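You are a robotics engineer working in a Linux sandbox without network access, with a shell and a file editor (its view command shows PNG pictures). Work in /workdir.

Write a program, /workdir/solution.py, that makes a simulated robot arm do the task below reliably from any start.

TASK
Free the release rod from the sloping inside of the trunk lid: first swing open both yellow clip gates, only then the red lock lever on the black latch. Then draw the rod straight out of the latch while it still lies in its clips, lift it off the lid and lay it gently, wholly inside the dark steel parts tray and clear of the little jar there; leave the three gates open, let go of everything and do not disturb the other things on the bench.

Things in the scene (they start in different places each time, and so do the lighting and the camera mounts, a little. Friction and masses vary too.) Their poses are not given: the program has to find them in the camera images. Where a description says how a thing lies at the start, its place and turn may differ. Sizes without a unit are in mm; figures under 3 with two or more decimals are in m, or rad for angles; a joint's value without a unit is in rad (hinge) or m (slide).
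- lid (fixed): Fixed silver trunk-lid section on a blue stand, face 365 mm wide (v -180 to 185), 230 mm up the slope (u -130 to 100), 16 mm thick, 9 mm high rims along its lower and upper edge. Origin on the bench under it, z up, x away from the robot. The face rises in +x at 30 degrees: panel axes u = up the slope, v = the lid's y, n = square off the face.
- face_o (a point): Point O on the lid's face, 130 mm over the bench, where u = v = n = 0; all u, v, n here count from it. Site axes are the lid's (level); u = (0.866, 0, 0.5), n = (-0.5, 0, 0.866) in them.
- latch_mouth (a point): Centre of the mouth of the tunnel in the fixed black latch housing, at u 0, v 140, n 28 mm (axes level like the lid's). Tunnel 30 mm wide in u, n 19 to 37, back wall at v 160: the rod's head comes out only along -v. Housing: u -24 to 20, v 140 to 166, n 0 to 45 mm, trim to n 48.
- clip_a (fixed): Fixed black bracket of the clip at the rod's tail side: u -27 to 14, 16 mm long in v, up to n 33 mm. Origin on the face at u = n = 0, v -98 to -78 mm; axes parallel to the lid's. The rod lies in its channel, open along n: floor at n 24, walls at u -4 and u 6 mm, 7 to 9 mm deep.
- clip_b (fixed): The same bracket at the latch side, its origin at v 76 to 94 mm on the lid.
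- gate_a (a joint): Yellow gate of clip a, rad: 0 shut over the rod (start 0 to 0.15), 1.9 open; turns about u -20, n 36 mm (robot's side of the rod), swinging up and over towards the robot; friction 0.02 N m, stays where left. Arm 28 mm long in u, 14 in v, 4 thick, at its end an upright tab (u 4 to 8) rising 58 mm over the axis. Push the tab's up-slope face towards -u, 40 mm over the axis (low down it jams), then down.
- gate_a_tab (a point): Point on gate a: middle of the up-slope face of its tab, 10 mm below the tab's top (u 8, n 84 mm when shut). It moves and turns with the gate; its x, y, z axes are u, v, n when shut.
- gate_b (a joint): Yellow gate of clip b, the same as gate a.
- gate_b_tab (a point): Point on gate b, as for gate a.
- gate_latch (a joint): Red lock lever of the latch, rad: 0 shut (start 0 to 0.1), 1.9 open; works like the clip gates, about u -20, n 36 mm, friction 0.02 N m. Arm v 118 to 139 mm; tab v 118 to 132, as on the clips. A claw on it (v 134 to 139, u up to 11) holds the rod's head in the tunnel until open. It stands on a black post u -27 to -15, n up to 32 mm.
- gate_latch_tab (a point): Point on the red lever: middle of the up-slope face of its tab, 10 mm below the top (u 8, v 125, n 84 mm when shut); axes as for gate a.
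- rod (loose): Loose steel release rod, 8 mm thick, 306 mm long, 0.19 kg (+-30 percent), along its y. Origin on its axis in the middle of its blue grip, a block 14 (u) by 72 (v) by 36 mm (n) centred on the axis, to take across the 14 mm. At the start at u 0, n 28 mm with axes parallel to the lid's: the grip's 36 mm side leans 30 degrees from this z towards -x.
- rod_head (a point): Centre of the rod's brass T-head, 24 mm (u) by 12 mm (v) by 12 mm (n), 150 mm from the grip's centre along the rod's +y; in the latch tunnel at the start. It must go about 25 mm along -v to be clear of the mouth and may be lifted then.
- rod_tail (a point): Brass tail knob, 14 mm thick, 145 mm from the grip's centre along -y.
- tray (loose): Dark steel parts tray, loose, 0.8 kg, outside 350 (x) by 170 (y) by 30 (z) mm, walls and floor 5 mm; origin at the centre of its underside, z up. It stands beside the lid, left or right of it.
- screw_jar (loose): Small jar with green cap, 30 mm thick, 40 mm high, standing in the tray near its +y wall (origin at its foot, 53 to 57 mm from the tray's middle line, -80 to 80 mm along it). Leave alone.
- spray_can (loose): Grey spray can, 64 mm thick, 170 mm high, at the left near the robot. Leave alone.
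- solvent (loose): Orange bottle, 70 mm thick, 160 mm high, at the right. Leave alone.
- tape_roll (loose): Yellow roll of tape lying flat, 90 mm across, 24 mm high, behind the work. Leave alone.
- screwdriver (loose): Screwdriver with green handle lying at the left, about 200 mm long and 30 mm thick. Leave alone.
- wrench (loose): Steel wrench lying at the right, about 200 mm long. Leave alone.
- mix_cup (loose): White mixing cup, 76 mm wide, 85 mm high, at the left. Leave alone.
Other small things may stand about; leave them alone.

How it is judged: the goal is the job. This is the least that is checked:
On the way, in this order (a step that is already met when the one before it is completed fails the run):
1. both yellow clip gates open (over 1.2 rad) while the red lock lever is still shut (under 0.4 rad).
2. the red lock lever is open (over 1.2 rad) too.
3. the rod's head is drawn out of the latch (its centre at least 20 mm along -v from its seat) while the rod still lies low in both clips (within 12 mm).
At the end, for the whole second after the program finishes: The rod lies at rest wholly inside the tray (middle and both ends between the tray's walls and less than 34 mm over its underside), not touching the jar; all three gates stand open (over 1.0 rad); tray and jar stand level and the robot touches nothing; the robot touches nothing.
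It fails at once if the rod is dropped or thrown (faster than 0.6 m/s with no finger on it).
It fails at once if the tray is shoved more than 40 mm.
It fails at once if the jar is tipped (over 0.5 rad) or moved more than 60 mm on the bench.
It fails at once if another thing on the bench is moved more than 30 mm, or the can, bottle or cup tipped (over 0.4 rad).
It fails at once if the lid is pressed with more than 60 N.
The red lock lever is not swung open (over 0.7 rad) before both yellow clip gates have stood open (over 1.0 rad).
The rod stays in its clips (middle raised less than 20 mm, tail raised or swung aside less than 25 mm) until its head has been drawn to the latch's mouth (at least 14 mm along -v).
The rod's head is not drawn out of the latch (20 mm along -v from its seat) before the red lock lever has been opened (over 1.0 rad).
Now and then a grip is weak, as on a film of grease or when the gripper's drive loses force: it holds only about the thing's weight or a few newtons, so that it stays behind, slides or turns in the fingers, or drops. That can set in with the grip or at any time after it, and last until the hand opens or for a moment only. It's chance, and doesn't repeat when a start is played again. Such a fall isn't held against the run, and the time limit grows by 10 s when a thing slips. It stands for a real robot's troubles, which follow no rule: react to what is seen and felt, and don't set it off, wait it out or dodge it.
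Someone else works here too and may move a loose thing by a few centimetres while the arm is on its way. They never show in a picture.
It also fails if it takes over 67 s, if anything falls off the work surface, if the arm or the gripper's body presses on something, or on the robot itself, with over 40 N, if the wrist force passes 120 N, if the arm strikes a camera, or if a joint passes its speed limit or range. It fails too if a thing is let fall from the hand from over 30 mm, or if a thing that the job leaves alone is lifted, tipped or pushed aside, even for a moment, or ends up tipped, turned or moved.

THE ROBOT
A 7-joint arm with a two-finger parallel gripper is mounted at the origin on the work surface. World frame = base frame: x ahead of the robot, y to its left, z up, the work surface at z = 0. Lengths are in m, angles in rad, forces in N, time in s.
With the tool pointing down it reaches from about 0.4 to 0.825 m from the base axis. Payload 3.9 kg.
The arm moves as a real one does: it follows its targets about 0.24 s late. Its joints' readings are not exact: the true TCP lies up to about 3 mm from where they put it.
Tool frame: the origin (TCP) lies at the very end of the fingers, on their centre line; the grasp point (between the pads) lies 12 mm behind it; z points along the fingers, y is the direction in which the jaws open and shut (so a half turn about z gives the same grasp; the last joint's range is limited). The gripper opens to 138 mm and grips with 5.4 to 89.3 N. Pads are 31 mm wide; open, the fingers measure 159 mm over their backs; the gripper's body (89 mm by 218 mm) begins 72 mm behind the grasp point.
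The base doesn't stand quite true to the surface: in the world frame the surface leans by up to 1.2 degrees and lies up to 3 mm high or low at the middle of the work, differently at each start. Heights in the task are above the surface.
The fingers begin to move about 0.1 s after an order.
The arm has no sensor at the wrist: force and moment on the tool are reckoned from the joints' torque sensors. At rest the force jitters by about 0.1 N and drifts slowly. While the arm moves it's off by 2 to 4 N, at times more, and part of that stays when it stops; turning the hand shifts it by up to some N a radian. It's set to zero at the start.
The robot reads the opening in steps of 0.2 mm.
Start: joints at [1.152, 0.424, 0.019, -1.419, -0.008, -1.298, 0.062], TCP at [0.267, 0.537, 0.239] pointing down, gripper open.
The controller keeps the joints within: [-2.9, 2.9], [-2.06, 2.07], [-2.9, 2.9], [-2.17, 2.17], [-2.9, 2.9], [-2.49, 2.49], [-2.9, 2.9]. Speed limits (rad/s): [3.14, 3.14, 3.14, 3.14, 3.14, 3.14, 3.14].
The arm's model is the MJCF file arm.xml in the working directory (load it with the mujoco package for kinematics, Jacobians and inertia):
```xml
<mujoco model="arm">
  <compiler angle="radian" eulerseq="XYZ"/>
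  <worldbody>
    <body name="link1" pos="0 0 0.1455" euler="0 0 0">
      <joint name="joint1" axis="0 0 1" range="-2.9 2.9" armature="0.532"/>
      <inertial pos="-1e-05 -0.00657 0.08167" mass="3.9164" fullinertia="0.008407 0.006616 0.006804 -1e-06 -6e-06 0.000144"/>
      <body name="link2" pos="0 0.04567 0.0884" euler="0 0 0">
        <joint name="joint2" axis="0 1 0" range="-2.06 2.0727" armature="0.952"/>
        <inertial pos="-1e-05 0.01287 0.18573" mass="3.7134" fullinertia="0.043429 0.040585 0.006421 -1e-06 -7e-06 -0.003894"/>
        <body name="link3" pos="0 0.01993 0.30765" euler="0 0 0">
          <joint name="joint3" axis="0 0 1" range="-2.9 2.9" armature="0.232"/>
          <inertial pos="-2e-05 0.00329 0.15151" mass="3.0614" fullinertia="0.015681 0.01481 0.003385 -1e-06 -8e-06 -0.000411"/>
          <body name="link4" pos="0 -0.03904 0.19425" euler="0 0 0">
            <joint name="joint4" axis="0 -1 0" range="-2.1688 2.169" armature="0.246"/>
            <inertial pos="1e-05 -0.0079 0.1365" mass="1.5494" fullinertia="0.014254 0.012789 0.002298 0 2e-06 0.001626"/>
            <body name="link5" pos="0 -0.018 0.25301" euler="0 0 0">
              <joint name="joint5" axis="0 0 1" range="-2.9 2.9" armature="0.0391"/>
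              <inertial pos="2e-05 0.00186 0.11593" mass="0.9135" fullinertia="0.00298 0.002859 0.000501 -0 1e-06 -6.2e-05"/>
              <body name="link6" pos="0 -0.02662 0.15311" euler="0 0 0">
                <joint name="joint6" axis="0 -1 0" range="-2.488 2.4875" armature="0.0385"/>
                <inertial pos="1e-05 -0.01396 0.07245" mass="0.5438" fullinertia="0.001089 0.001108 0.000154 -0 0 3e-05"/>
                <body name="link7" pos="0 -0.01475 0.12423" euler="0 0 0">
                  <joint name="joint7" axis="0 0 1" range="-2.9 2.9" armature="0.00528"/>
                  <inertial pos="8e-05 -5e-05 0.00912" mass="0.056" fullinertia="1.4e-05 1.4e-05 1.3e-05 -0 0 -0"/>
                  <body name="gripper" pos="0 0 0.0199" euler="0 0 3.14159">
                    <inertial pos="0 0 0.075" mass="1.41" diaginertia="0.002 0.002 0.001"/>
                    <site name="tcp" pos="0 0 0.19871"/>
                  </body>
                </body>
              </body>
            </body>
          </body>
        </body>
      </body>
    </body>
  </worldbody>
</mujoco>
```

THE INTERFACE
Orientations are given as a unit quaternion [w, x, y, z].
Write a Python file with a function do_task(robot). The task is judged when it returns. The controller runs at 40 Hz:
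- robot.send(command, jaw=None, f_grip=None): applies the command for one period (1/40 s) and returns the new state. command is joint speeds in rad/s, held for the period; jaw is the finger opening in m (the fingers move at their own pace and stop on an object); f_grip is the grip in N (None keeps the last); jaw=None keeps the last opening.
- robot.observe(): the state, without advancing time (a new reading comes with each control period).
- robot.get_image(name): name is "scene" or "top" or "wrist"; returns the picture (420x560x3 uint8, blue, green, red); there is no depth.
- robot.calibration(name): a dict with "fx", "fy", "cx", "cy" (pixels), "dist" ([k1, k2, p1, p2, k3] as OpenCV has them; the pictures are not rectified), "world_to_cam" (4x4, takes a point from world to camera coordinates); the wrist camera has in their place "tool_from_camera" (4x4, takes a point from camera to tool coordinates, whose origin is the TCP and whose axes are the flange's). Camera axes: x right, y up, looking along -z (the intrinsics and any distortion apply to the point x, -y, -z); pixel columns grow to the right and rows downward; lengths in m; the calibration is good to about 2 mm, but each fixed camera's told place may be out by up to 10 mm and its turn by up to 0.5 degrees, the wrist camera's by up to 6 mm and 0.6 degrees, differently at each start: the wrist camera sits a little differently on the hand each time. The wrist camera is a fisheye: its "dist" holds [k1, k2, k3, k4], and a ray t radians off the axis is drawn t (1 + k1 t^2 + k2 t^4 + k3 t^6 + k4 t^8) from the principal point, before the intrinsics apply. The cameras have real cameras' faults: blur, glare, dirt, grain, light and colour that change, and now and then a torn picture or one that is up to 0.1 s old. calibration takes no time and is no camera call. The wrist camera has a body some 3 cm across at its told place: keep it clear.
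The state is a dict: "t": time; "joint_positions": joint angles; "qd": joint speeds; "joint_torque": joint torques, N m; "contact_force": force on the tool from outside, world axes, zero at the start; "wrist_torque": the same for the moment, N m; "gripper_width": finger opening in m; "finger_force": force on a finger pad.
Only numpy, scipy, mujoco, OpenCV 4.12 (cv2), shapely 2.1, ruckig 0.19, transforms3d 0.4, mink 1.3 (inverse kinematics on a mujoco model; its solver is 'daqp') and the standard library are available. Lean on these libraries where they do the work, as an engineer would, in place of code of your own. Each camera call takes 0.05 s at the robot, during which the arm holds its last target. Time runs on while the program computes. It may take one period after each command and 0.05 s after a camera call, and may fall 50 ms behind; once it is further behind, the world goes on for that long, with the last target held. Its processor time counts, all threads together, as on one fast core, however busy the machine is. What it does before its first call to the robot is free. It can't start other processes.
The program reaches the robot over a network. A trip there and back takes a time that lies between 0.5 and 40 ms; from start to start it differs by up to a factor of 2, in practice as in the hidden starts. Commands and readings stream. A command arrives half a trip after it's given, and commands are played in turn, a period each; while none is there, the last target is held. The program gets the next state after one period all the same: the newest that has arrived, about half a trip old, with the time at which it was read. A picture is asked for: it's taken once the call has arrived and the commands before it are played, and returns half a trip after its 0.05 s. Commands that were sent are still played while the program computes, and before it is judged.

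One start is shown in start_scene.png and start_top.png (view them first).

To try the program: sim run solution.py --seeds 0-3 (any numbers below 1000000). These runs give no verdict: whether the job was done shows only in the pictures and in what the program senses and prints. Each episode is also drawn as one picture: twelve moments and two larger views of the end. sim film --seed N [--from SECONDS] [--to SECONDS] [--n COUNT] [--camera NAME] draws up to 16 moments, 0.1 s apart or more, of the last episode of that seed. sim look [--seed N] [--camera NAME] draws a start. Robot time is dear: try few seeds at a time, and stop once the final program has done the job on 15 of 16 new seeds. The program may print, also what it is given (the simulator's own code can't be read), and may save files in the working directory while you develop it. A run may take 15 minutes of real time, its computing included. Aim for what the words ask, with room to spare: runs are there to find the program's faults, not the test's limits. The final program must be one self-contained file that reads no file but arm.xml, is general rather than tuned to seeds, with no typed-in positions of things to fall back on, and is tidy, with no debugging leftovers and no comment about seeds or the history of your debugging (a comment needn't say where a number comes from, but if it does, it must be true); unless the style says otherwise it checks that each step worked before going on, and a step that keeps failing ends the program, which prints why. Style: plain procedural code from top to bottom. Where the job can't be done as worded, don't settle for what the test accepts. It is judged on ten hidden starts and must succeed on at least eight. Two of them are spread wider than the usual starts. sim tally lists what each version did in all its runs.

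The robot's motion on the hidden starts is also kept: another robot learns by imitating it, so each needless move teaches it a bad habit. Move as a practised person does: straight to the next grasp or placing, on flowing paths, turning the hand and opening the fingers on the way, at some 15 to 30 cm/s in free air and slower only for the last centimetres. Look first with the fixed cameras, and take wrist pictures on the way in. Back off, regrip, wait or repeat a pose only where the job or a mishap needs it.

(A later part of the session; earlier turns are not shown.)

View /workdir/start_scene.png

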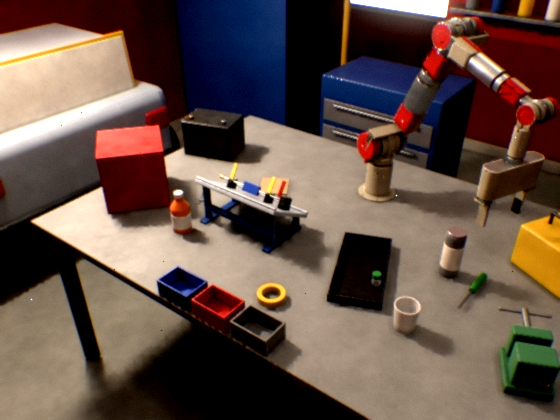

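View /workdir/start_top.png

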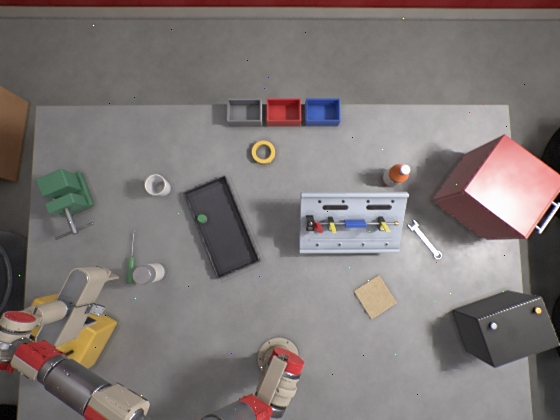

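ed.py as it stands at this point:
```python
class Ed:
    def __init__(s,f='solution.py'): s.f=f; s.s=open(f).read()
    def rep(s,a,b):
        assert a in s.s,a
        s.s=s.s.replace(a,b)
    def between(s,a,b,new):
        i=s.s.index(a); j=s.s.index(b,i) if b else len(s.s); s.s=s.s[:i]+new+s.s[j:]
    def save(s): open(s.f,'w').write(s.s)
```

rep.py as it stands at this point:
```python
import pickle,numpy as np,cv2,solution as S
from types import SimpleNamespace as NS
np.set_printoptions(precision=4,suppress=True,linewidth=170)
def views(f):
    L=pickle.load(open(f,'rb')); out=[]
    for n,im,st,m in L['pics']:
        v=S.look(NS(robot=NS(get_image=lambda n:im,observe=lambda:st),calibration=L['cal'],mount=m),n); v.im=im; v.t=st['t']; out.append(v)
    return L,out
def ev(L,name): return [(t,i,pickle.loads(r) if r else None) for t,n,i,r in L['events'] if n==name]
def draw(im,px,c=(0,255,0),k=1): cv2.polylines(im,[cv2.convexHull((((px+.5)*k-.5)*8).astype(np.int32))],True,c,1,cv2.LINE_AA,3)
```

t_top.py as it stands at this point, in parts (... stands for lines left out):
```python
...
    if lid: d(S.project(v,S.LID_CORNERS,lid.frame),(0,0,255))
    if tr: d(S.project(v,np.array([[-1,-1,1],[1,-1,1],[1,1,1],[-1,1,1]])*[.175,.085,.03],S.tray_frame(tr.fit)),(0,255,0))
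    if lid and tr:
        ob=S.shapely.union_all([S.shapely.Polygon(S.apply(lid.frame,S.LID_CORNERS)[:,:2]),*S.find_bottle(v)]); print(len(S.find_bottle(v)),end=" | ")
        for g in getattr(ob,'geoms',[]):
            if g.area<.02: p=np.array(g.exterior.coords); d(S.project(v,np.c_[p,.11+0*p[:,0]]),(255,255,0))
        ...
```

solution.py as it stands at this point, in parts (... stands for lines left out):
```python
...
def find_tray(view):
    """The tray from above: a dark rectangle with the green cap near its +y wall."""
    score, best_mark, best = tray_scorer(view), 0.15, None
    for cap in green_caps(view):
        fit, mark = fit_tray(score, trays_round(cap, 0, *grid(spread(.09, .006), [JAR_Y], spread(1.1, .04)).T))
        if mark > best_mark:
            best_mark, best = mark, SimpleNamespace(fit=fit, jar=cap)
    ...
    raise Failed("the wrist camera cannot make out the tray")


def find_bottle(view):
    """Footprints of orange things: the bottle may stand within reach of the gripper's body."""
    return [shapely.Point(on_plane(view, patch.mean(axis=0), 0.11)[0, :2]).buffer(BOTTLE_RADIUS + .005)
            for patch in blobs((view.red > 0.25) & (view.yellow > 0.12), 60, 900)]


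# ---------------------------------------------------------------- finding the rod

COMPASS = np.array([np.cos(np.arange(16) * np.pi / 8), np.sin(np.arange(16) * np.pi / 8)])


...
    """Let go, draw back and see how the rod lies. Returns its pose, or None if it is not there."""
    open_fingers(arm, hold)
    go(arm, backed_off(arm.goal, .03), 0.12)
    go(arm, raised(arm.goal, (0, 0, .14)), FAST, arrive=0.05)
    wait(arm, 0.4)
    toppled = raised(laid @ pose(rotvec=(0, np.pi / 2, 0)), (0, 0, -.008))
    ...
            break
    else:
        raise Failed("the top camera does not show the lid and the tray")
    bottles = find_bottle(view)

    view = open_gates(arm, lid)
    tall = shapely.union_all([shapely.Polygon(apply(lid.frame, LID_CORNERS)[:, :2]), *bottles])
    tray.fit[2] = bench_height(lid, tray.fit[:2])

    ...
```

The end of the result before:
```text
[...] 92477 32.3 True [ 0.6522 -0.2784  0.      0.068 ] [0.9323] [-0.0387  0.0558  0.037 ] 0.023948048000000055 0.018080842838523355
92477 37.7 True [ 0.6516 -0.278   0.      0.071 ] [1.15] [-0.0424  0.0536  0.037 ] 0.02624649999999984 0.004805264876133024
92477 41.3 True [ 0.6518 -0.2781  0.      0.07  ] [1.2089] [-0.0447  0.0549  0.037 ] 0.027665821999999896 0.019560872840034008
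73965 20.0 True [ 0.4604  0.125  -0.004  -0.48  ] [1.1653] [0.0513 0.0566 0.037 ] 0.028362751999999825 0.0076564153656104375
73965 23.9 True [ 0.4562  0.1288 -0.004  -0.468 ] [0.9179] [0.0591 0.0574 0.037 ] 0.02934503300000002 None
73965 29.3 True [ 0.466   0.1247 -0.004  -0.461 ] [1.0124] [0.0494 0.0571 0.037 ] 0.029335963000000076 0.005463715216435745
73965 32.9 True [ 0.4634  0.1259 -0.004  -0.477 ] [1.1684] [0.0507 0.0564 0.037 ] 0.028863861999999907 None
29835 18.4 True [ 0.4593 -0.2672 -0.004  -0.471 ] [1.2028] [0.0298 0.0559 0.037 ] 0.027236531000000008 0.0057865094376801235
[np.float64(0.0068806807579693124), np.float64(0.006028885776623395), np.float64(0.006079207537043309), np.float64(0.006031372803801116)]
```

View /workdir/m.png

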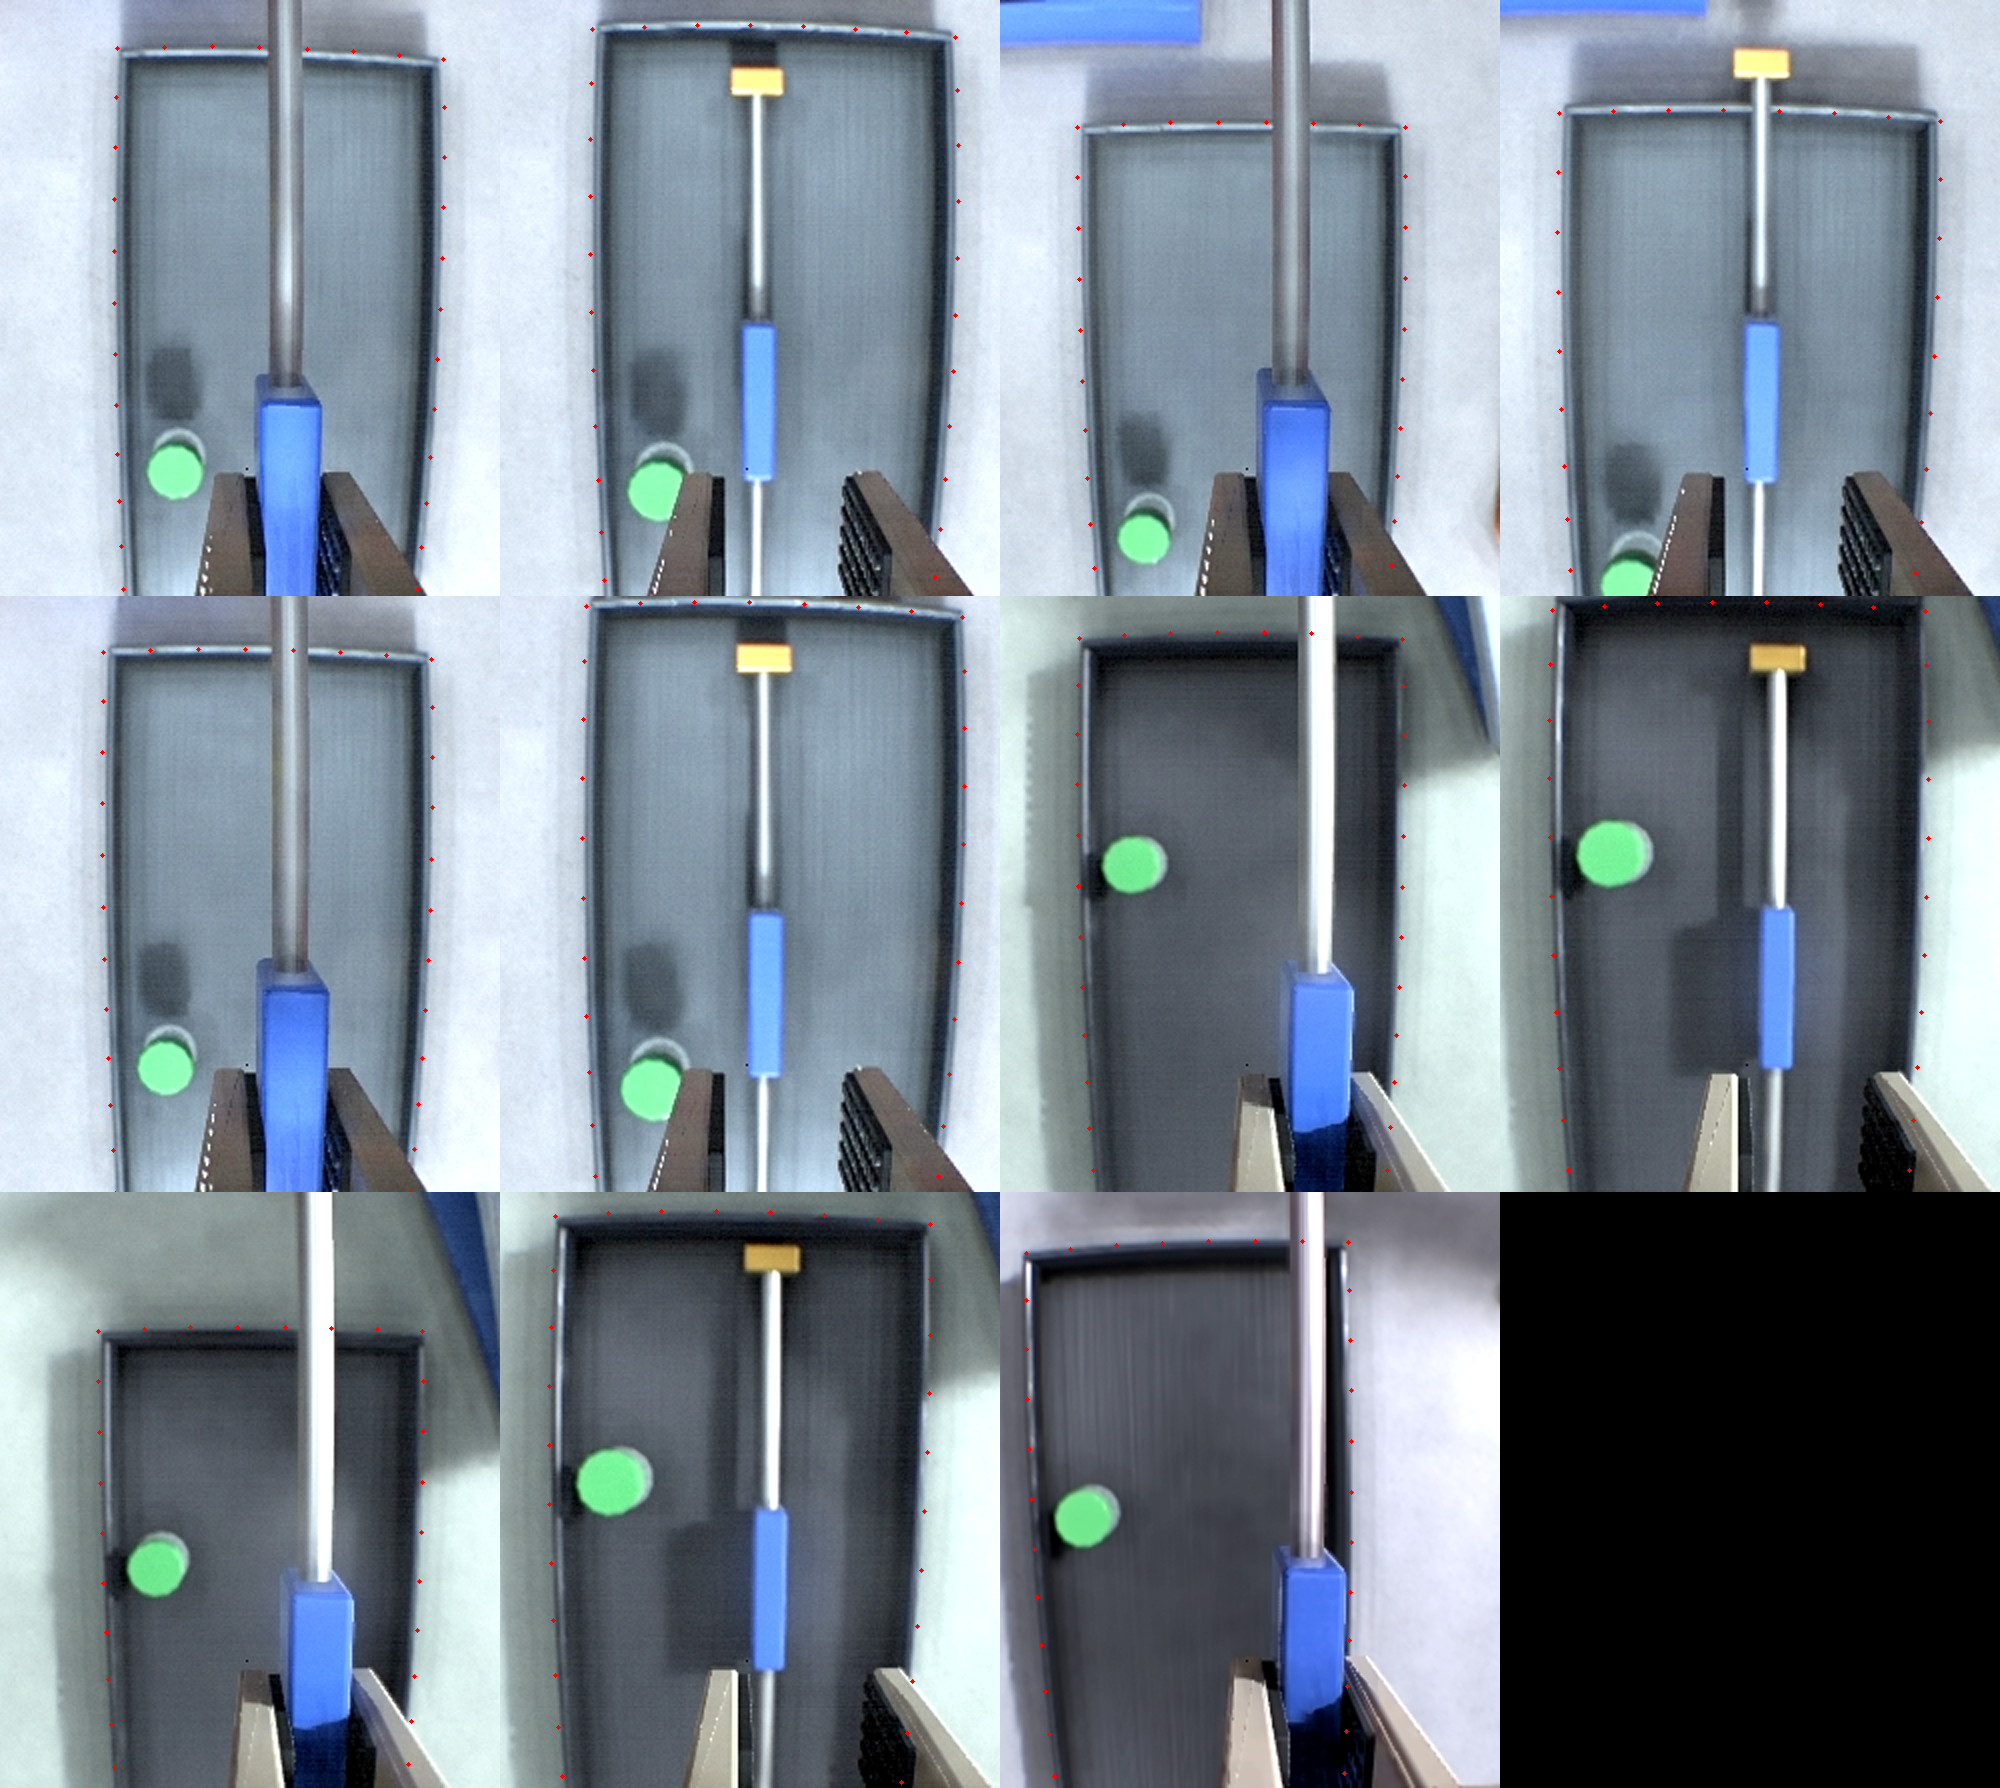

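```bash
cd /workdir; python - <<'E'
from ed import Ed
e=Ed(); rep,between=e.rep,e.between
rep("grid(spread(.09, .006), [JAR_Y], spread(1.1, .04)).T))","places.T))")
rep("    for cap in green_caps(view):\n        fit, mark","    places = grid(spread(.09, .005), JAR_Y + spread(.004, .004), spread(1.0, .04))\n    for cap in green_caps(view):\n        fit, mark")
rep("trays_round(cap, 0, *places","trays_round(cap, 0, *places")
between("def find_bottle","# ---------------------------------------------------------------- finding the rod",'''def find_bottle(view):
    """Footprint of the orange bottle, which may stand within reach of the gripper's body."""
    orange = (view.red + view.yellow > 0.3) & (view.red > 0.4 * view.yellow) & (view.red < 2 * view.yellow)
    patches = blobs(cv2.morphologyEx(orange.astype(np.uint8), cv2.MORPH_OPEN, np.ones((5, 5))), 50, 700)
    return shapely.union_all([shapely.Point(on_plane(view, patch.mean(axis=0), 0.11)[0, :2])
                              .buffer(BOTTLE_RADIUS + .005) for patch in patches])


''')
rep("bottles = find_bottle","bottle = find_bottle"); rep("tall = shapely.union_all([shapely.Polygon(apply(lid.frame, LID_CORNERS)[:, :2]), *bottles])","tall = shapely.Polygon(apply(lid.frame, LID_CORNERS)[:, :2]).union(bottle)")
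rep("go(arm, raised(arm.goal, (0, 0, .14)), FAST, arrive=0.05)","go(arm, at_height(arm.goal, CARRY_HEIGHT - .03), FAST, arrive=0.05)")
e.save()
E
sed -i 's/\*S.find_bottle(v)\]); print(len(S.find_bottle(v)),end=" | ")/S.find_bottle(v)]); print([np.round(g.centroid.coords[0],2).tolist() for g in S.shapely.get_parts(S.find_bottle(v))],end=" | ")/' t_top.py; python t_top.py | cut -d'[' -f1-4,6- | cut -c1-150
cat solution.py rec_tail.py > dev.py; sim run dev.py --seeds 0,1,45,11
```

```text
[[0.7, -0.44]] | 0 [ 0.556 -0.28 ] -0.14 [ 0.669  0.14   0.    -0.345] [0.45] -0.02 -0.0 0.01 0.058
[[0.61, -0.46]] | 1 [0.527 0.063] 0.16 [ 0.668 -0.277  0.     0.074] [0.5] -0.005 -0.0 0.01 0.151
[[0.66, -0.46], [0.75, 0.09], [0.27, 0.81]] | 2 [ 0.552 -0.264] -0.14 [-0.084  0.084  0.125] [ 0.52   0.226  0.    -0.286] [0.58] -0.02 -0.0 0.007 0.2
[[0.65, -0.47], [0.13, 0.58], [0.621 0.079] -0.0 [-0.086  0.086  0.125] [ 0.48  -0.288  0.    -0.505] [0.63] -0.02 -0.0 0.007 0.044
[[0.64, -0.45], [0.17, 0.56]] | 4 [-0.08   0.088  0.125] [0.587 0.266 0.    0.274] [0.63] -0.015 -0.0 0.006 0.083
[[0.62, -0.4]] | 5 [0.555 0.283] -0.04 [ 0.544 -0.122  0.     0.034] [0.61] -0.02 -0.0 0.005 0.045
[[0.65, -0.41]] | 6 [ 0.497 -0.253] -0.04 [ 0.504  0.141  0.    -0.135] [0.64] -0.015 -0.0 0.006 0.044
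[[0.6, -0.46]] | 7 [0.546 0.091] -0.1 [ 0.496 -0.213  0.    -0.166] [0.61] -0.02 -0.0 0.006 0.044
[[0.61, -0.44], [0.23, -0.3]] | 8 [-0.088  0.078  0.125] [ 0.637  0.18   0.    -0.326] [0.67] -0.005 -0.0 0.006 0.086
[[0.66, -0.45], [0.66, 0.96]] | 9 [-0.088  0.088  0.125] [ 0.486 -0.27   0.     0.09 ] [0.61] -0.02 -0.0 0.006 0.089
[[0.67, -0.42]] | 10 [ 0.674 -0.121] -0.12 [0.624 0.285 0.    0.311] [0.62] -0.015 -0.0 0.006 0.135
[[1.01, 1.03]] | 11 [ 0.591 -0.251] -0.12 [ 0.469  0.101  0.    -0.48 ] [0.39] -0.015 -0.0 0.007 0.046
[[0.65, -0.45]] | 12 [0.633 0.204] -0.1 [ 0.481 -0.192  0.    -0.074] [0.59] -0.02 -0.0 0.005 0.133
[[0.61, -0.46], [0.08, 0.6], [0.584 0.223] -0.06 [-0.09   0.084  0.125] [ 0.621 -0.199  0.    -0.471] [0.51] -0.015 -0.0 0.007 0.211
[[0.64, -0.47], [0.1, 0.64], [0.76, 0.97]] | 14 [0.687 0.115] 0.1 [-0.08   0.09   0.125] [ 0.574 -0.196  0.     0.031] [0.56] -0.02 -0.0 0.006 0.045
[[0.68, -0.42], [1.33, 0.97]] | 15 [-0.078  0.092  0.125] [0.513 0.203 0.    0.117] [0.67] -0.02 -0.0 0.006 0.085
[[0.63, -0.45]] | 16 [0.546 0.108] -0.02 [ 0.495 -0.283  0.    -0.24 ] [0.68] -0.025 -0.0 0.005 0.085
[[0.64, -0.47]] | 17 [ 0.616 -0.225] -0.06 [ 0.467  0.115  0.    -0.086] [0.64] -0.01 -0.0 0.007 0.045
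[[0.65, -0.46]] | 18 [0.578 0.267] -0.16 [ 0.621 -0.222  0.     0.071] [0.56] -0.02 -0.0 0.006 0.047
[[0.63, -0.46]] | 19 [0.498 0.091] -0.14 [ 0.477 -0.262  0.    -0.505] [0.56] -0.02 -0.0 0.007 0.045
[[0.61, -0.47]] | 20 [0.616 0.076] -0.0 [ 0.613 -0.224  0.    -0.15 ] [0.56] -0.025 -0.0 0.007 0.044
[[0.6, -0.45]] | 21 [ 0.547 -0.082] -0.12 [0.521 0.28  0.    0.259] [0.69] -0.015 -0.0 0.005 0.045
[[0.18, -0.95], [0.64, -0.47], [0.615 0.177] 0.06 [-0.084  0.082  0.125] [ 0.511 -0.292  0.    -0.175] [0.48] -0.02 -0.0 0.007 0.045
[[0.69, -0.45]] | 23 [ 0.568 -0.252] -0.14 [0.529 0.241 0.    0.   ] [0.61] -0.02 -0.0 0.006 0.132
[[0.65, -0.45]] | 24 [0.637 0.098] -0.02 [ 0.503 -0.266  0.    -0.185] [0.6] -0.025 -0.0 0.006 0.046
[[0.64, -0.47], [0.18, 0.57], [ 0.64  -0.114] -0.02 [-0.078  0.09   0.125] [0.521 0.249 0.    0.406] [0.61] -0.02 -0.0 0.007 0.136
[[0.61, -0.47], [0.73, -0.03], [0.12, 0.6], [0.28, 0.76]] | 26 [ 0.615 -0.209] 0.04 [-0.082  0.084  0.125] [ 0.618  0.251  0.    -0.305] [0.59] -0.02 
[[0.65, -0.46], [0.26, -0.35]] | 27 [-0.088  0.09   0.125] [ 0.576 -0.165  0.    -0.2  ] [0.56] -0.02 -0.0 0.006 0.088
[[0.6, -0.44]] | 28 [ 0.69  -0.117] -0.16 [0.565 0.267 0.    0.369] [0.54] -0.02 -0.0 0.006 0.047
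[[0.68, -0.5], [0.72, 0.1], [ 0.688 -0.125] -0.04 [-0.084  0.092  0.125] [ 0.482  0.256  0.    -0.046] [0.61] -0.015 -0.0 0.008 0.046
[[0.61, -0.53]] | 30 [ 0.558 -0.285] 0.06 [ 0.519  0.183  0.    -0.046] [0.66] -0.015 -0.0 0.007 0.09
[[0.75, 1.01]] | 31 [0.621 0.155] -0.04 [ 0.628 -0.143  0.    -0.166] [0.52] -0.025 -0.0 0.007 0.091
[[0.63, -0.43]] | 32 [0.583 0.273] -0.04 [ 0.669 -0.237  0.    -0.061] [0.51] -0.015 -0.0 0.006 0.046
[[0.65, -0.46]] | 33 [0.593 0.092] -0.1 [ 0.65  -0.225  0.    -0.101] [0.45] -0.025 -0.0 0.006 0.133
[[0.62, -0.46]] | 34 [ 0.574 -0.253] 0.02 [0.554 0.14  0.    0.32 ] [0.54] -0.02 -0.0 0.006 0.047
[[0.67, -0.46]] | 35 [0.542 0.079] 0.16 [ 0.661 -0.242  0.     0.369] [0.59] -0.025 -0.0 0.007 0.046
[[0.66, -0.42], [0.8, 0.06], [0.05, 0.67], [0.26, 0.8]] | 36 [ 0.489 -0.286] -0.04 [-0.086  0.09   0.125] [0.539 0.088 0.    0.031] [0.46] -0.02 -0.0 
[[0.61, -0.49]] | 37 [0.625 0.066] 0.08 [ 0.606 -0.274  0.    -0.126] [0.5] -0.02 -0.0 0.007 0.044
[[0.63, -0.5], [0.14, 0.59]] | 38 [-0.09   0.09   0.125] [ 0.62   0.039  0.    -0.025] [0.47] 0.005 -0.0 0.006 0.089
[[0.61, -0.47], [0.76, -0.03]] | 39 [-0.082  0.08   0.125] [ 0.6   -0.281  0.    -0.259] [0.42] -0.01 -0.0 0.006 0.088
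[[0.65, -0.43], [0.08, 0.58]] | 40 [-0.092  0.076  0.125] [ 0.597 -0.247  0.     0.049] [0.58] -0.005 -0.0 0.006 0.087
[[0.19, 0.62]] | 41 [ 0.571 -0.212] 0.1 [0.506 0.21  0.    0.17 ] [0.63] -0.015 -0.0 0.006 0.046
[[0.65, -0.48], [0.79, 0.01], [ 0.522 -0.274] 0.02 [-0.084  0.088  0.125] [0.589 0.23  0.    0.24 ] [0.69] -0.015 -0.0 0.007 0.182
[[0.65, -0.45]] | 43 [ 0.67  -0.152] 0.08 [0.578 0.2   0.    0.009] [0.6] -0.015 -0.0 0.007 0.047
[[0.62, -0.47], [0.7, 0.96], [ 0.619 -0.119] 0.16 [-0.078  0.092  0.125] [0.617 0.175 0.    0.031] [0.52] -0.014 -0.39 0.006 0.045
[[0.18, -0.94], [0.61, -0.48]] | 45 [-0.086  0.084  0.125] [0.593 0.155 0.    0.059] [0.5] -0.007 -0.2 0.007 0.085
[[0.64, -0.45]] | 46 [ 0.668 -0.185] 0.04 [0.556 0.143 0.    0.335] [0.6] -0.01 -0.0 0.006 0.091
[] | 47 [ 0.558 -0.232] -0.08 [-0.08   0.092  0.125] [0.62] -0.015 -0.0 0.006 0.048
seed 0: ran (25.39 s, 0.2 s of it while the program computed)
  peaks (forces smoothed over 0.04 s; joint_speed as a share of its limit): {'wrist_N': 12.99, 'joint_speed': 0.45}
  printed:
     0.06- 0.06 find_lid: (([ 555.6, -279.9, 130. ,  -8. , -30. ,  0. ]), ([-0.08 , 0.076, 0.125]))
     0.06- 0.06 find_tray: (([ 0.6696, 0.1404, 0.  , -0.345 ]), ([-0.0298, 0.0571, 0.037 ]))
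     4.22- 4.22 align_camera: (True, ([ 1., -1., 0.]))
     4.22- 4.22 lid_in_picture: (([ 543.4, -284. , 131.9,  -8.1, -29.4,  0.3]), 7)
     4.22- 4.22 fit_gate: [-0.08 0. ]
     6.84- 6.84 lid_in_picture: (([ 543.4, -284. , 131.9,  -8.1, -29.4,  0.3]), None)
     6.84- 6.84 fit_gate: [-0.084 1.8 ]
     6.84- 6.84 fit_gate: [0.076 0.15 ]
    10.46-10.46 lid_in_picture: (([ 543.4, -284. , 131.9,  -8.1, -29.4,  0.3]), None)
    10.46-10.46 fit_gate: [0.076 1.6 ]
    13.47-13.47 lid_in_picture: (([ 541.9, -285.5, 130.7,  -8. , -30. ,  0. ]), 5)
    13.47-13.47 fit_gate: [0.125 1.5 ]
    13.47-13.47 fit_rod: (([ 529.6, -283. , 154.5,  -8. , -28.9,  0.2]), ([-0.5, -0. , -0. , 0. , -0. , -0. ]), (2.48))
    13.47-14.80 reach_for_rod: (True, ([ 2. , 0.6, -1.5, -0.2, 0.1, 0. ]))
    14.80-15.10 shut_fingers: (([6.0692, 0.1705, 1.602 ]), 0.01392)
    15.17-15.17 grip_offset: 0.004914608542574188
    16.26-16.26 grip_offset: 0.005230818134433851
    14.80-16.26 draw_rod: (([ 1.8, -24.8, 18. , 90. ,  0. , 179.6]), ([6.0992, 2.658 , 0.4155]))
    16.26-16.98 lift_rod: True
    16.98-16.98 plan_laying: [ -2. -20. 12.  0.  0. 180.]
    20.06-20.06 follow_tray: (True, ([ 0.6628, 0.1422, 0.0002, -0.324 ]), ([1.083], dtype=float32), ([-0.0368, 0.0566, 0.037 ]))
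    20.06-20.06 grip_offset: 0.006517045687341343
    20.06-20.06 plan_laying: [ -8.5 -20.  12.  0.  0. 180. ]
    16.98-22.21 lay_rod: (True, ([ -7.2, -20.1,  18.2,  0.2,  -0.1, -180. ]), ([ 2.1784, -4.7429, 4.9265]))
    24.00-24.00 follow_tray: (True, ([ 0.6616, 0.1422, 0.0002, -0.318 ]), ([1.1215], dtype=float32), ([-0.035 , 0.0569, 0.037 ]))
    24.00-24.00 fit_rod: (([ 651.9, 125.3,  29.7, -108.9,  1.9,  1.5]), ([-0.6, -4.2, 0.2, -0.5, 1.9, 1.3]), (0.32))
    24.00-24.00 fit_rod: (([643. , 127.4, -11. , -99.3, 85.3,  9. ]), ([ 32.5, -13.3,  0.3,  0.6, -4.7, -0.1]), (4.16))
    22.21-24.00 check_laid: [ -3.9 -19.1 29.5 -90.6  1.9  1.5]
    24.00-24.00 lies_in_tray: True
    The gates were seen open and the rod lies in the tray.
    data/r_98797.pkl
seed 1: ran (23.73 s, 0.32 s of it while the program computed)
  peaks (forces smoothed over 0.04 s; joint_speed as a share of its limit): {'wrist_N': 13.08, 'joint_speed': 0.45}
  printed:
     0.07- 0.07 find_lid: (([520.2, 86. , 130. ,  9.2, -30. ,  0. ]), ([-0.084, 0.086, 0.125]))
     0.07- 0.07 find_tray: (([ 0.6563, -0.261 , 0.  , 0.065 ]), ([-0.0508, 0.049 , 0.037 ]))
     3.14- 3.14 align_camera: (True, ([0.5, 4. , 0. ]))
     3.14- 3.14 lid_in_picture: (([517.4, 68.2, 131.8,  8.4, -28.4, -0.5]), 7)
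     3.14- 3.14 fit_gate: [-0.082 0.  ]
     5.80- 5.80 lid_in_picture: (([518.6, 67.5, 132.9,  8.3, -28.6, -0.7]), 6)
     5.80- 5.80 fit_gate: [-0.082 1.5 ]
     5.80- 5.80 fit_gate: [0.09 0.15]
     9.47- 9.47 lid_in_picture: (([517.4, 68.2, 131.8,  8.4, -28.4, -0.5]), None)
     9.47- 9.47 fit_gate: [0.09 1.5 ]
    12.50-12.50 lid_in_picture: (([518.1, 65.8, 133.1,  8.7, -29.4, -0.9]), 5)
    12.50-12.50 fit_gate: [0.125 1.5 ]
    12.50-12.50 fit_rod: (([505.2, 64.3, 157.4,  8.3, -28.3, -0.2]), ([ 0.4, -1. , 0. , 0. , -0. , -0. ]), (2.46))
    12.50-13.80 reach_for_rod: (True, ([-0.7, -0.1, -2.4, 0. , 0. , -0. ]))
    13.80-14.10 shut_fingers: (([1.0263, 0.4601, 0.8795]), 0.01392)
    14.18-14.18 grip_offset: 0.0035302516985784085
    15.12-15.12 grip_offset: 0.003538126745173391
    13.80-15.12 draw_rod: (([ 0.7, -29.6, 17.2, 89.8,  0.5, 179.9]), ([8.2252, 6.772 , 7.0359]))
    15.12-15.82 lift_rod: True
    15.82-15.82 plan_laying: [ -2. -5. 12.  0.  0. 180.]
    18.03-18.03 follow_tray: (True, ([ 0.6519, -0.2779, 0.0018, 0.071 ]), ([1.2088], dtype=float32), ([-0.0434, 0.0543, 0.037 ]))
    18.03-18.03 grip_offset: 0.0039511717555260895
    18.03-18.03 plan_laying: [ -6.  5. 12.  0.  0. 180.]
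    15.82-20.53 lay_rod: (True, ([ -5.2,  4.9, 11.6,  0.1, -0.1, 180. ]), ([-3.8927, 1.3101, 6.0626]))
    22.33-22.33 follow_tray: (True, ([ 0.6522, -0.2787, 0.0018, 0.071 ]), ([1.1893], dtype=float32), ([-0.0416, 0.0542, 0.037 ]))
    22.33-22.33 fit_rod: (([ 646.9, -272.8,  22.9, -86.6,  -0.3,  -2.1]), ([-0.5, -3.3, -1.5, -0.7, -0.2, -2.2]), (0.36))
    22.33-22.33 fit_rod: (([ 636.7, -274.9, -24.6,  -1.2,  89.5,  83.6]), ([ 41. , -13.7,  0.8,  0.4, -0. , -1.1]), (4.23))
    20.53-22.33 check_laid: [ -4.9  6.2 21.1 -90.6 -0.3 -2.1]
    22.33-22.33 lies_in_tray: True
    The gates were seen open and the rod lies in the tray.
    data/r_92477.pkl
seed 45: ran (25.45 s, 0.28 s of it while the program computed)
  peaks (forces smoothed over 0.04 s; joint_speed as a share of its limit): {'wrist_N': 13.86, 'joint_speed': 0.47}
  printed:
     0.07- 0.07 find_lid: (([ 559.7, -134.2, 130. ,  6.9, -30. ,  0. ]), ([-0.086, 0.084, 0.125]))
     0.07- 0.07 find_tray: (([0.5875, 0.1694, 0.  , 0.065 ]), ([0.0242, 0.0554, 0.037 ]))
     3.92- 3.92 align_camera: (True, ([0. , 0.5, 0. ]))
     3.92- 3.92 lid_in_picture: (([ 545.2, -133.2, 131.8,  5.6, -29.5,  -0.1]), 5)
     3.92- 3.92 fit_gate: [-0.084 0.15 ]
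     6.54- 6.54 lid_in_picture: (([ 546.1, -132.7, 131.7,  5.5, -29.6,  -0.2]), 6)
     6.54- 6.54 fit_gate: [-0.088 1.8 ]
     6.54- 6.54 fit_gate: [0.086 0.  ]
    10.22-10.22 lid_in_picture: (([ 545.8, -132.3, 133.9,  5.8, -30. ,  -0.3]), 4)
    10.22-10.22 fit_gate: [0.086 1.6 ]
    13.24-13.24 lid_in_picture: (([ 545.2, -132.4, 132.8,  4.9, -30.4,  -0.1]), 5)
    13.24-13.24 fit_gate: [0.125 1.7 ]
    13.24-13.24 fit_rod: (([ 532.6, -133.8, 157.8,  5.2, -29.8,  0.1]), ([ 1.1, 0. , -0.1, 0. , -0. , -0. ]), (2.26))
    13.24-14.54 reach_for_rod: (True, ([ 1.2, -0.2, -1.2, -0.1, 0.1, 0. ]))
    14.54-14.84 shut_fingers: (([ 0.362 , 0.1025, -0.2182]), 0.01392)
    14.92-14.92 grip_offset: 0.006471264884901386
    16.15-16.15 grip_offset: 0.00687574073613708
    14.54-16.15 draw_rod: (([ 0.4, -28. , 18.6, 90.1,  0. , 179.9]), ([5.5843, 4.3643, 2.1705]))
    16.15-16.85 lift_rod: True
    16.85-16.85 plan_laying: [ -2.  -7.7 13.5  0.  0. 165.7]
    19.88-19.88 follow_tray: (True, ([0.579, 0.179, 0.003, 0.046]), ([0.8682], dtype=float32), ([0.0193, 0.0525, 0.037 ]))
    19.88-19.88 grip_offset: 0.00776078326664615
    19.88-19.88 plan_laying: [ -9.8 -6.6 13.  0.  0. 171.4]
    16.85-22.26 lay_rod: (True, ([-10.1, -6.9, 13.4,  0. ,  0.1, 171.3]), ([-0.5804, -2.1161, 6.2345]))
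    24.07-24.07 follow_tray: (True, ([0.5763, 0.1797, 0.003 , 0.059 ]), ([0.9002], dtype=float32), ([0.0208, 0.0517, 0.037 ]))
    24.07-24.07 fit_rod: (([574.1, 168.5, 26.5, -88.2, -9.4, -3.1]), ([ 4.9, -3.1, -1.6, -0.9, -0.7, -3.1]), (0.45))
    24.07-24.07 fit_rod: (([563.3, 161. , -27.2, -82.2, 79.9,  4.9]), ([ 47.8, -14.2,  4.9,  1. , -1.4, -0.1]), (4.36))
    22.26-24.07 check_laid: [ -2.8 -11.  23.5 -91.6 -9.4 -3.1]
    24.07-24.07 lies_in_tray: True
    The gates were seen open and the rod lies in the tray.
    data/r_57111.pkl
seed 11: ran (25.42 s, 0.17 s of it while the program computed)
  peaks (forces smoothed over 0.04 s; joint_speed as a share of its limit): {'wrist_N': 21.99, 'joint_speed': 0.46}
  printed:
     0.07- 0.07 find_lid: (([ 579.6, -231.8, 130. ,  -6.9, -30. ,  -0. ]), ([-0.09 , 0.078, 0.125]))
     0.07- 0.07 find_tray: (([ 0.4547, 0.1244, 0.  , -0.48 ]), ([0.0516, 0.0558, 0.037 ]))
     4.12- 4.12 align_camera: (True, ([ 2. , -1.5, 0. ]))
     4.12- 4.12 lid_in_picture: (([ 585.9, -238.1, 127.9,  -7.7, -30.3,  -0.4]), 6)
     4.12- 4.12 fit_gate: [-0.09 0. ]
     6.83- 6.83 lid_in_picture: (([ 585.9, -238.1, 127.9,  -7.7, -30.3,  -0.4]), None)
     6.83- 6.83 fit_gate: [-0.09 1.7 ]
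     6.83- 6.83 fit_gate: [0.08 0. ]
    10.51-10.51 lid_in_picture: (([ 585.9, -238.1, 127.9,  -7.7, -30.3,  -0.4]), None)
    10.51-10.51 fit_gate: [0.08 1.8 ]
    13.53-13.53 lid_in_picture: (([ 587.5, -237.2, 129.5,  -7.6, -30.4,  -0.2]), 5)
    13.53-13.53 fit_gate: [0.125 1.6 ]
    13.53-13.53 fit_rod: (([ 572.6, -235.5, 154.2,  -7.9, -30.9,  -0.4]), ([ 0.8, 0. , -0. , -0. , -0. , -0. ]), (1.7))
    13.53-14.83 reach_for_rod: (True, ([ 0.3, -2.2, -1. , 0. , 0. , 0.2]))
    14.83-15.13 shut_fingers: (([ 2.8561, -2.1486, -0.2394]), 0.01392)
    15.21-15.21 grip_offset: 0.004603069733999772
    16.04-16.04 grip_offset: 0.004607940624533881
    14.83-16.04 draw_rod: (([ -0.1, -31.2, 20.4, 89.6,  0.4, 179.9]), ([-0.8884, 1.206 , -2.131 ]))
    16.04-16.77 lift_rod: True
    16.77-16.77 plan_laying: [ -2. -15. 12.  0.  0. 180.]
    19.77-19.77 follow_tray: (True, ([ 0.461 , 0.1259, -0.0026, -0.474 ]), ([1.153], dtype=float32), ([0.0517, 0.0561, 0.037 ]))
    19.77-19.77 grip_offset: 0.006347462351827239
    19.77-19.77 plan_laying: [ -8.3 -15.  12.  0.  0. 180. ]
    16.77-22.22 lay_rod: (True, ([ -8.6, -15.4, 10.8,  0.1,  0. , 179.9]), ([-2.6624, 1.3011, 6.4591]))
    24.04-24.04 follow_tray: (True, ([ 0.4616, 0.1262, -0.0026, -0.474 ]), ([1.1419], dtype=float32), ([0.0527, 0.0566, 0.037 ]))
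    24.04-24.04 fit_rod: (([ 447.1, 113.1,  18.6, -117.6,  -0.3,  -0.9]), ([ 2.3, -4.3, -0.6, -0.5, -0.3, -0.9]), (0.29))
    24.04-24.04 fit_rod: (([ 438.5, 116.4, -22.9, -111.6,  86.8,  5.3]), ([ 34.1, -13.5,  3.3,  0.3, -3.1, -0.1]), (4.14))
    22.22-24.04 check_laid: [ -6.9 -18.2 21.2 -90.4 -0.3 -0.9]
    24.04-24.04 lies_in_tray: True
    The gates were seen open and the rod lies in the tray.
    data/r_73965.pkl
seed 0 drawn, picture: /workdir/pics/film_15_0.png
seed 1 drawn, picture: /workdir/pics/film_15_1.png
seed 11 drawn, picture: /workdir/pics/film_15_11.png
seed 45 drawn, picture: /workdir/pics/film_15_45.png
4 run
```

View /workdir/pics/film_15_45.png

```bash
cd /workdir; cat > t2.py <<'E'
from rep import *
import sys
for f in sys.argv[1:]:
    L,V=views(f'data/r_{f}.pkl'); v=V[-1]
    t,_,laid=ev(L,'lay_rod')[-1]; st=min(L['steps'],key=lambda s:abs(s[0]['t']-t-.2))[0]; T=S.tool_pose(st['joint_positions'])
    p=S.project(v,[0,.15,0],laid); b=min(S.blobs(v.yellow>.25,100,900),key=lambda b:np.linalg.norm(b.mean(0)-p))
    h=S.on_plane(v,b.mean(0),laid[2,3]+.004)[0]
    # grip as seen from above the clips, relative to the holes
    i=ev(L,'reach_for_rod')[0][1]; w=V[i]; fr=S.pose(); lid=NS(frame=ev(L,'fit_rod')[0][2][0]@S.pose((0,0,-.028))); S.lid_in_picture(w,lid)
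    c=S.project(w,[0,0,.046],w.lid); b=min(S.blue_patches(w),key=lambda b:np.linalg.norm(b.mean(0)-c)); q=S.on_plane(w,b,.046,w.lid)
    print(f,'true slid',(S.apply(S.inverse(T),h)[0]-.15)*1e3,'measured',S.grip_offset(V[-2],S.EDGE_HOLD)*1e3,'grip v',np.percentile(q[:,1],[1,99])*1e3)
    for v in V[2:4]:
        m=S.match_holes(v,w.lid)
        if m is not None: T=S.fit_lid([(v,*m)],w.lid); print('   ',len(m[0]),np.abs(S.project(v,m[0],T)-m[1]).max(1).round(1))
E
python t2.py 98797 92477 57111 73965
```

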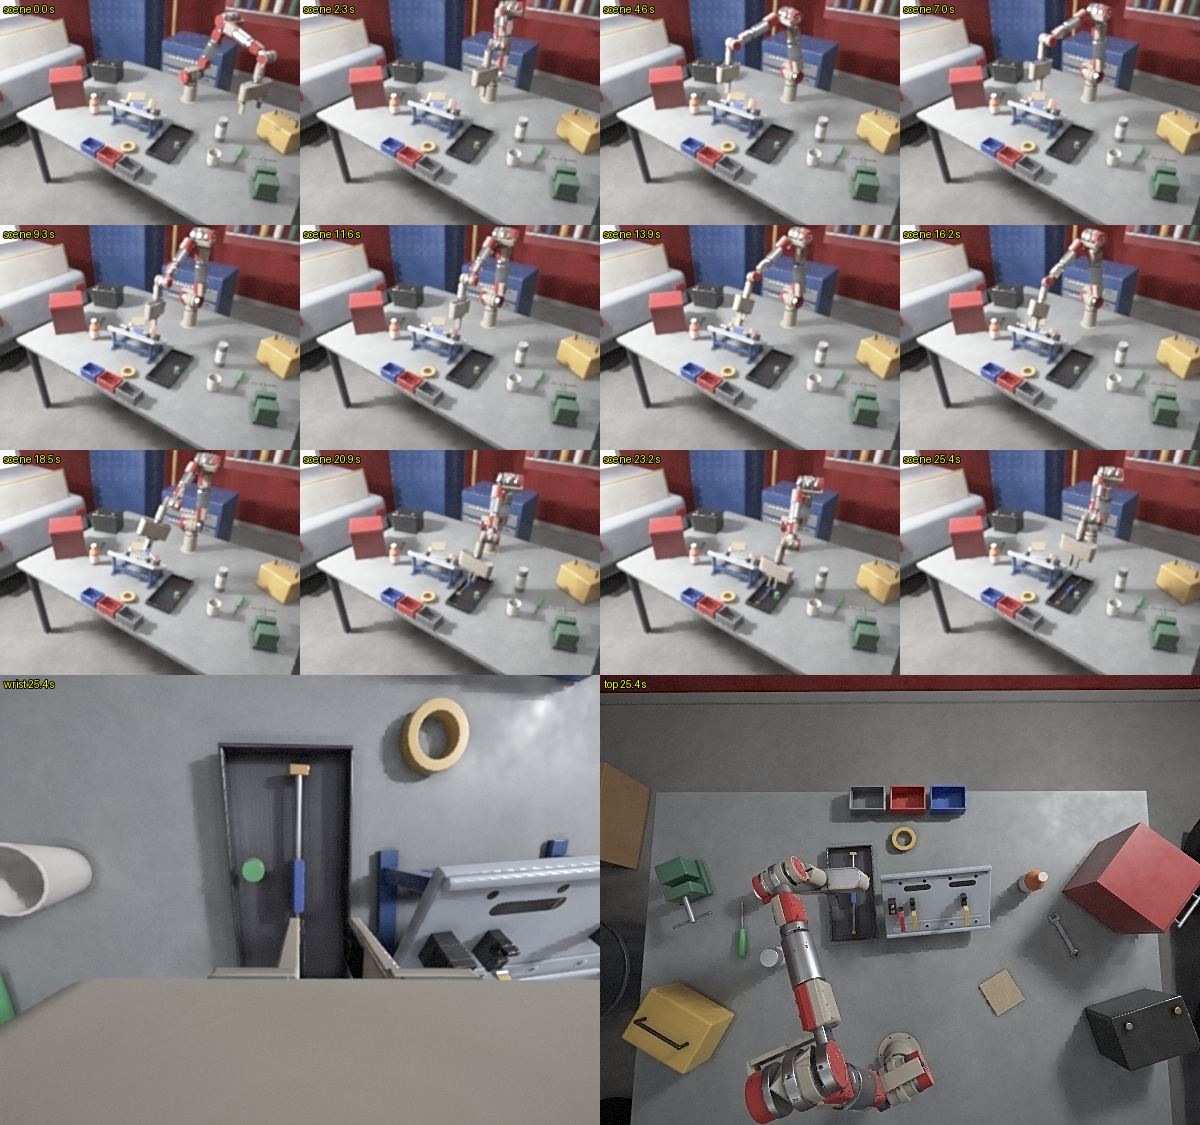

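```text
98797 true slid 6.030983689902541 measured 6.5170456873413425 grip v [-30.6858  38.2084]
    7 [1.  1.9 0.5 0.9 4.8 1.2 0.3]
92477 true slid -2.43694690842719 measured 3.9511717555260892 grip v [-34.6927  34.6298]
    6 [0.1 0.6 0.2 0.2 1.  0.4]
    3 [0.2 0.2 0.1]
57111 true slid 3.5950951135801654 measured 7.76078326664615 grip v [-31.6635  36.7036]
    6 [0.3 0.4 0.3 0.3 0.5 1. ]
    4 [0.2 0.3 0.2 0.3]
73965 true slid 1.8071704613283612 measured 6.3474623518272395 grip v [-32.331   37.4432]
    6 [0.7 1.7 0.3 5.1 0.9 0.1]
    3 [0.1 0.1 0.1]
```

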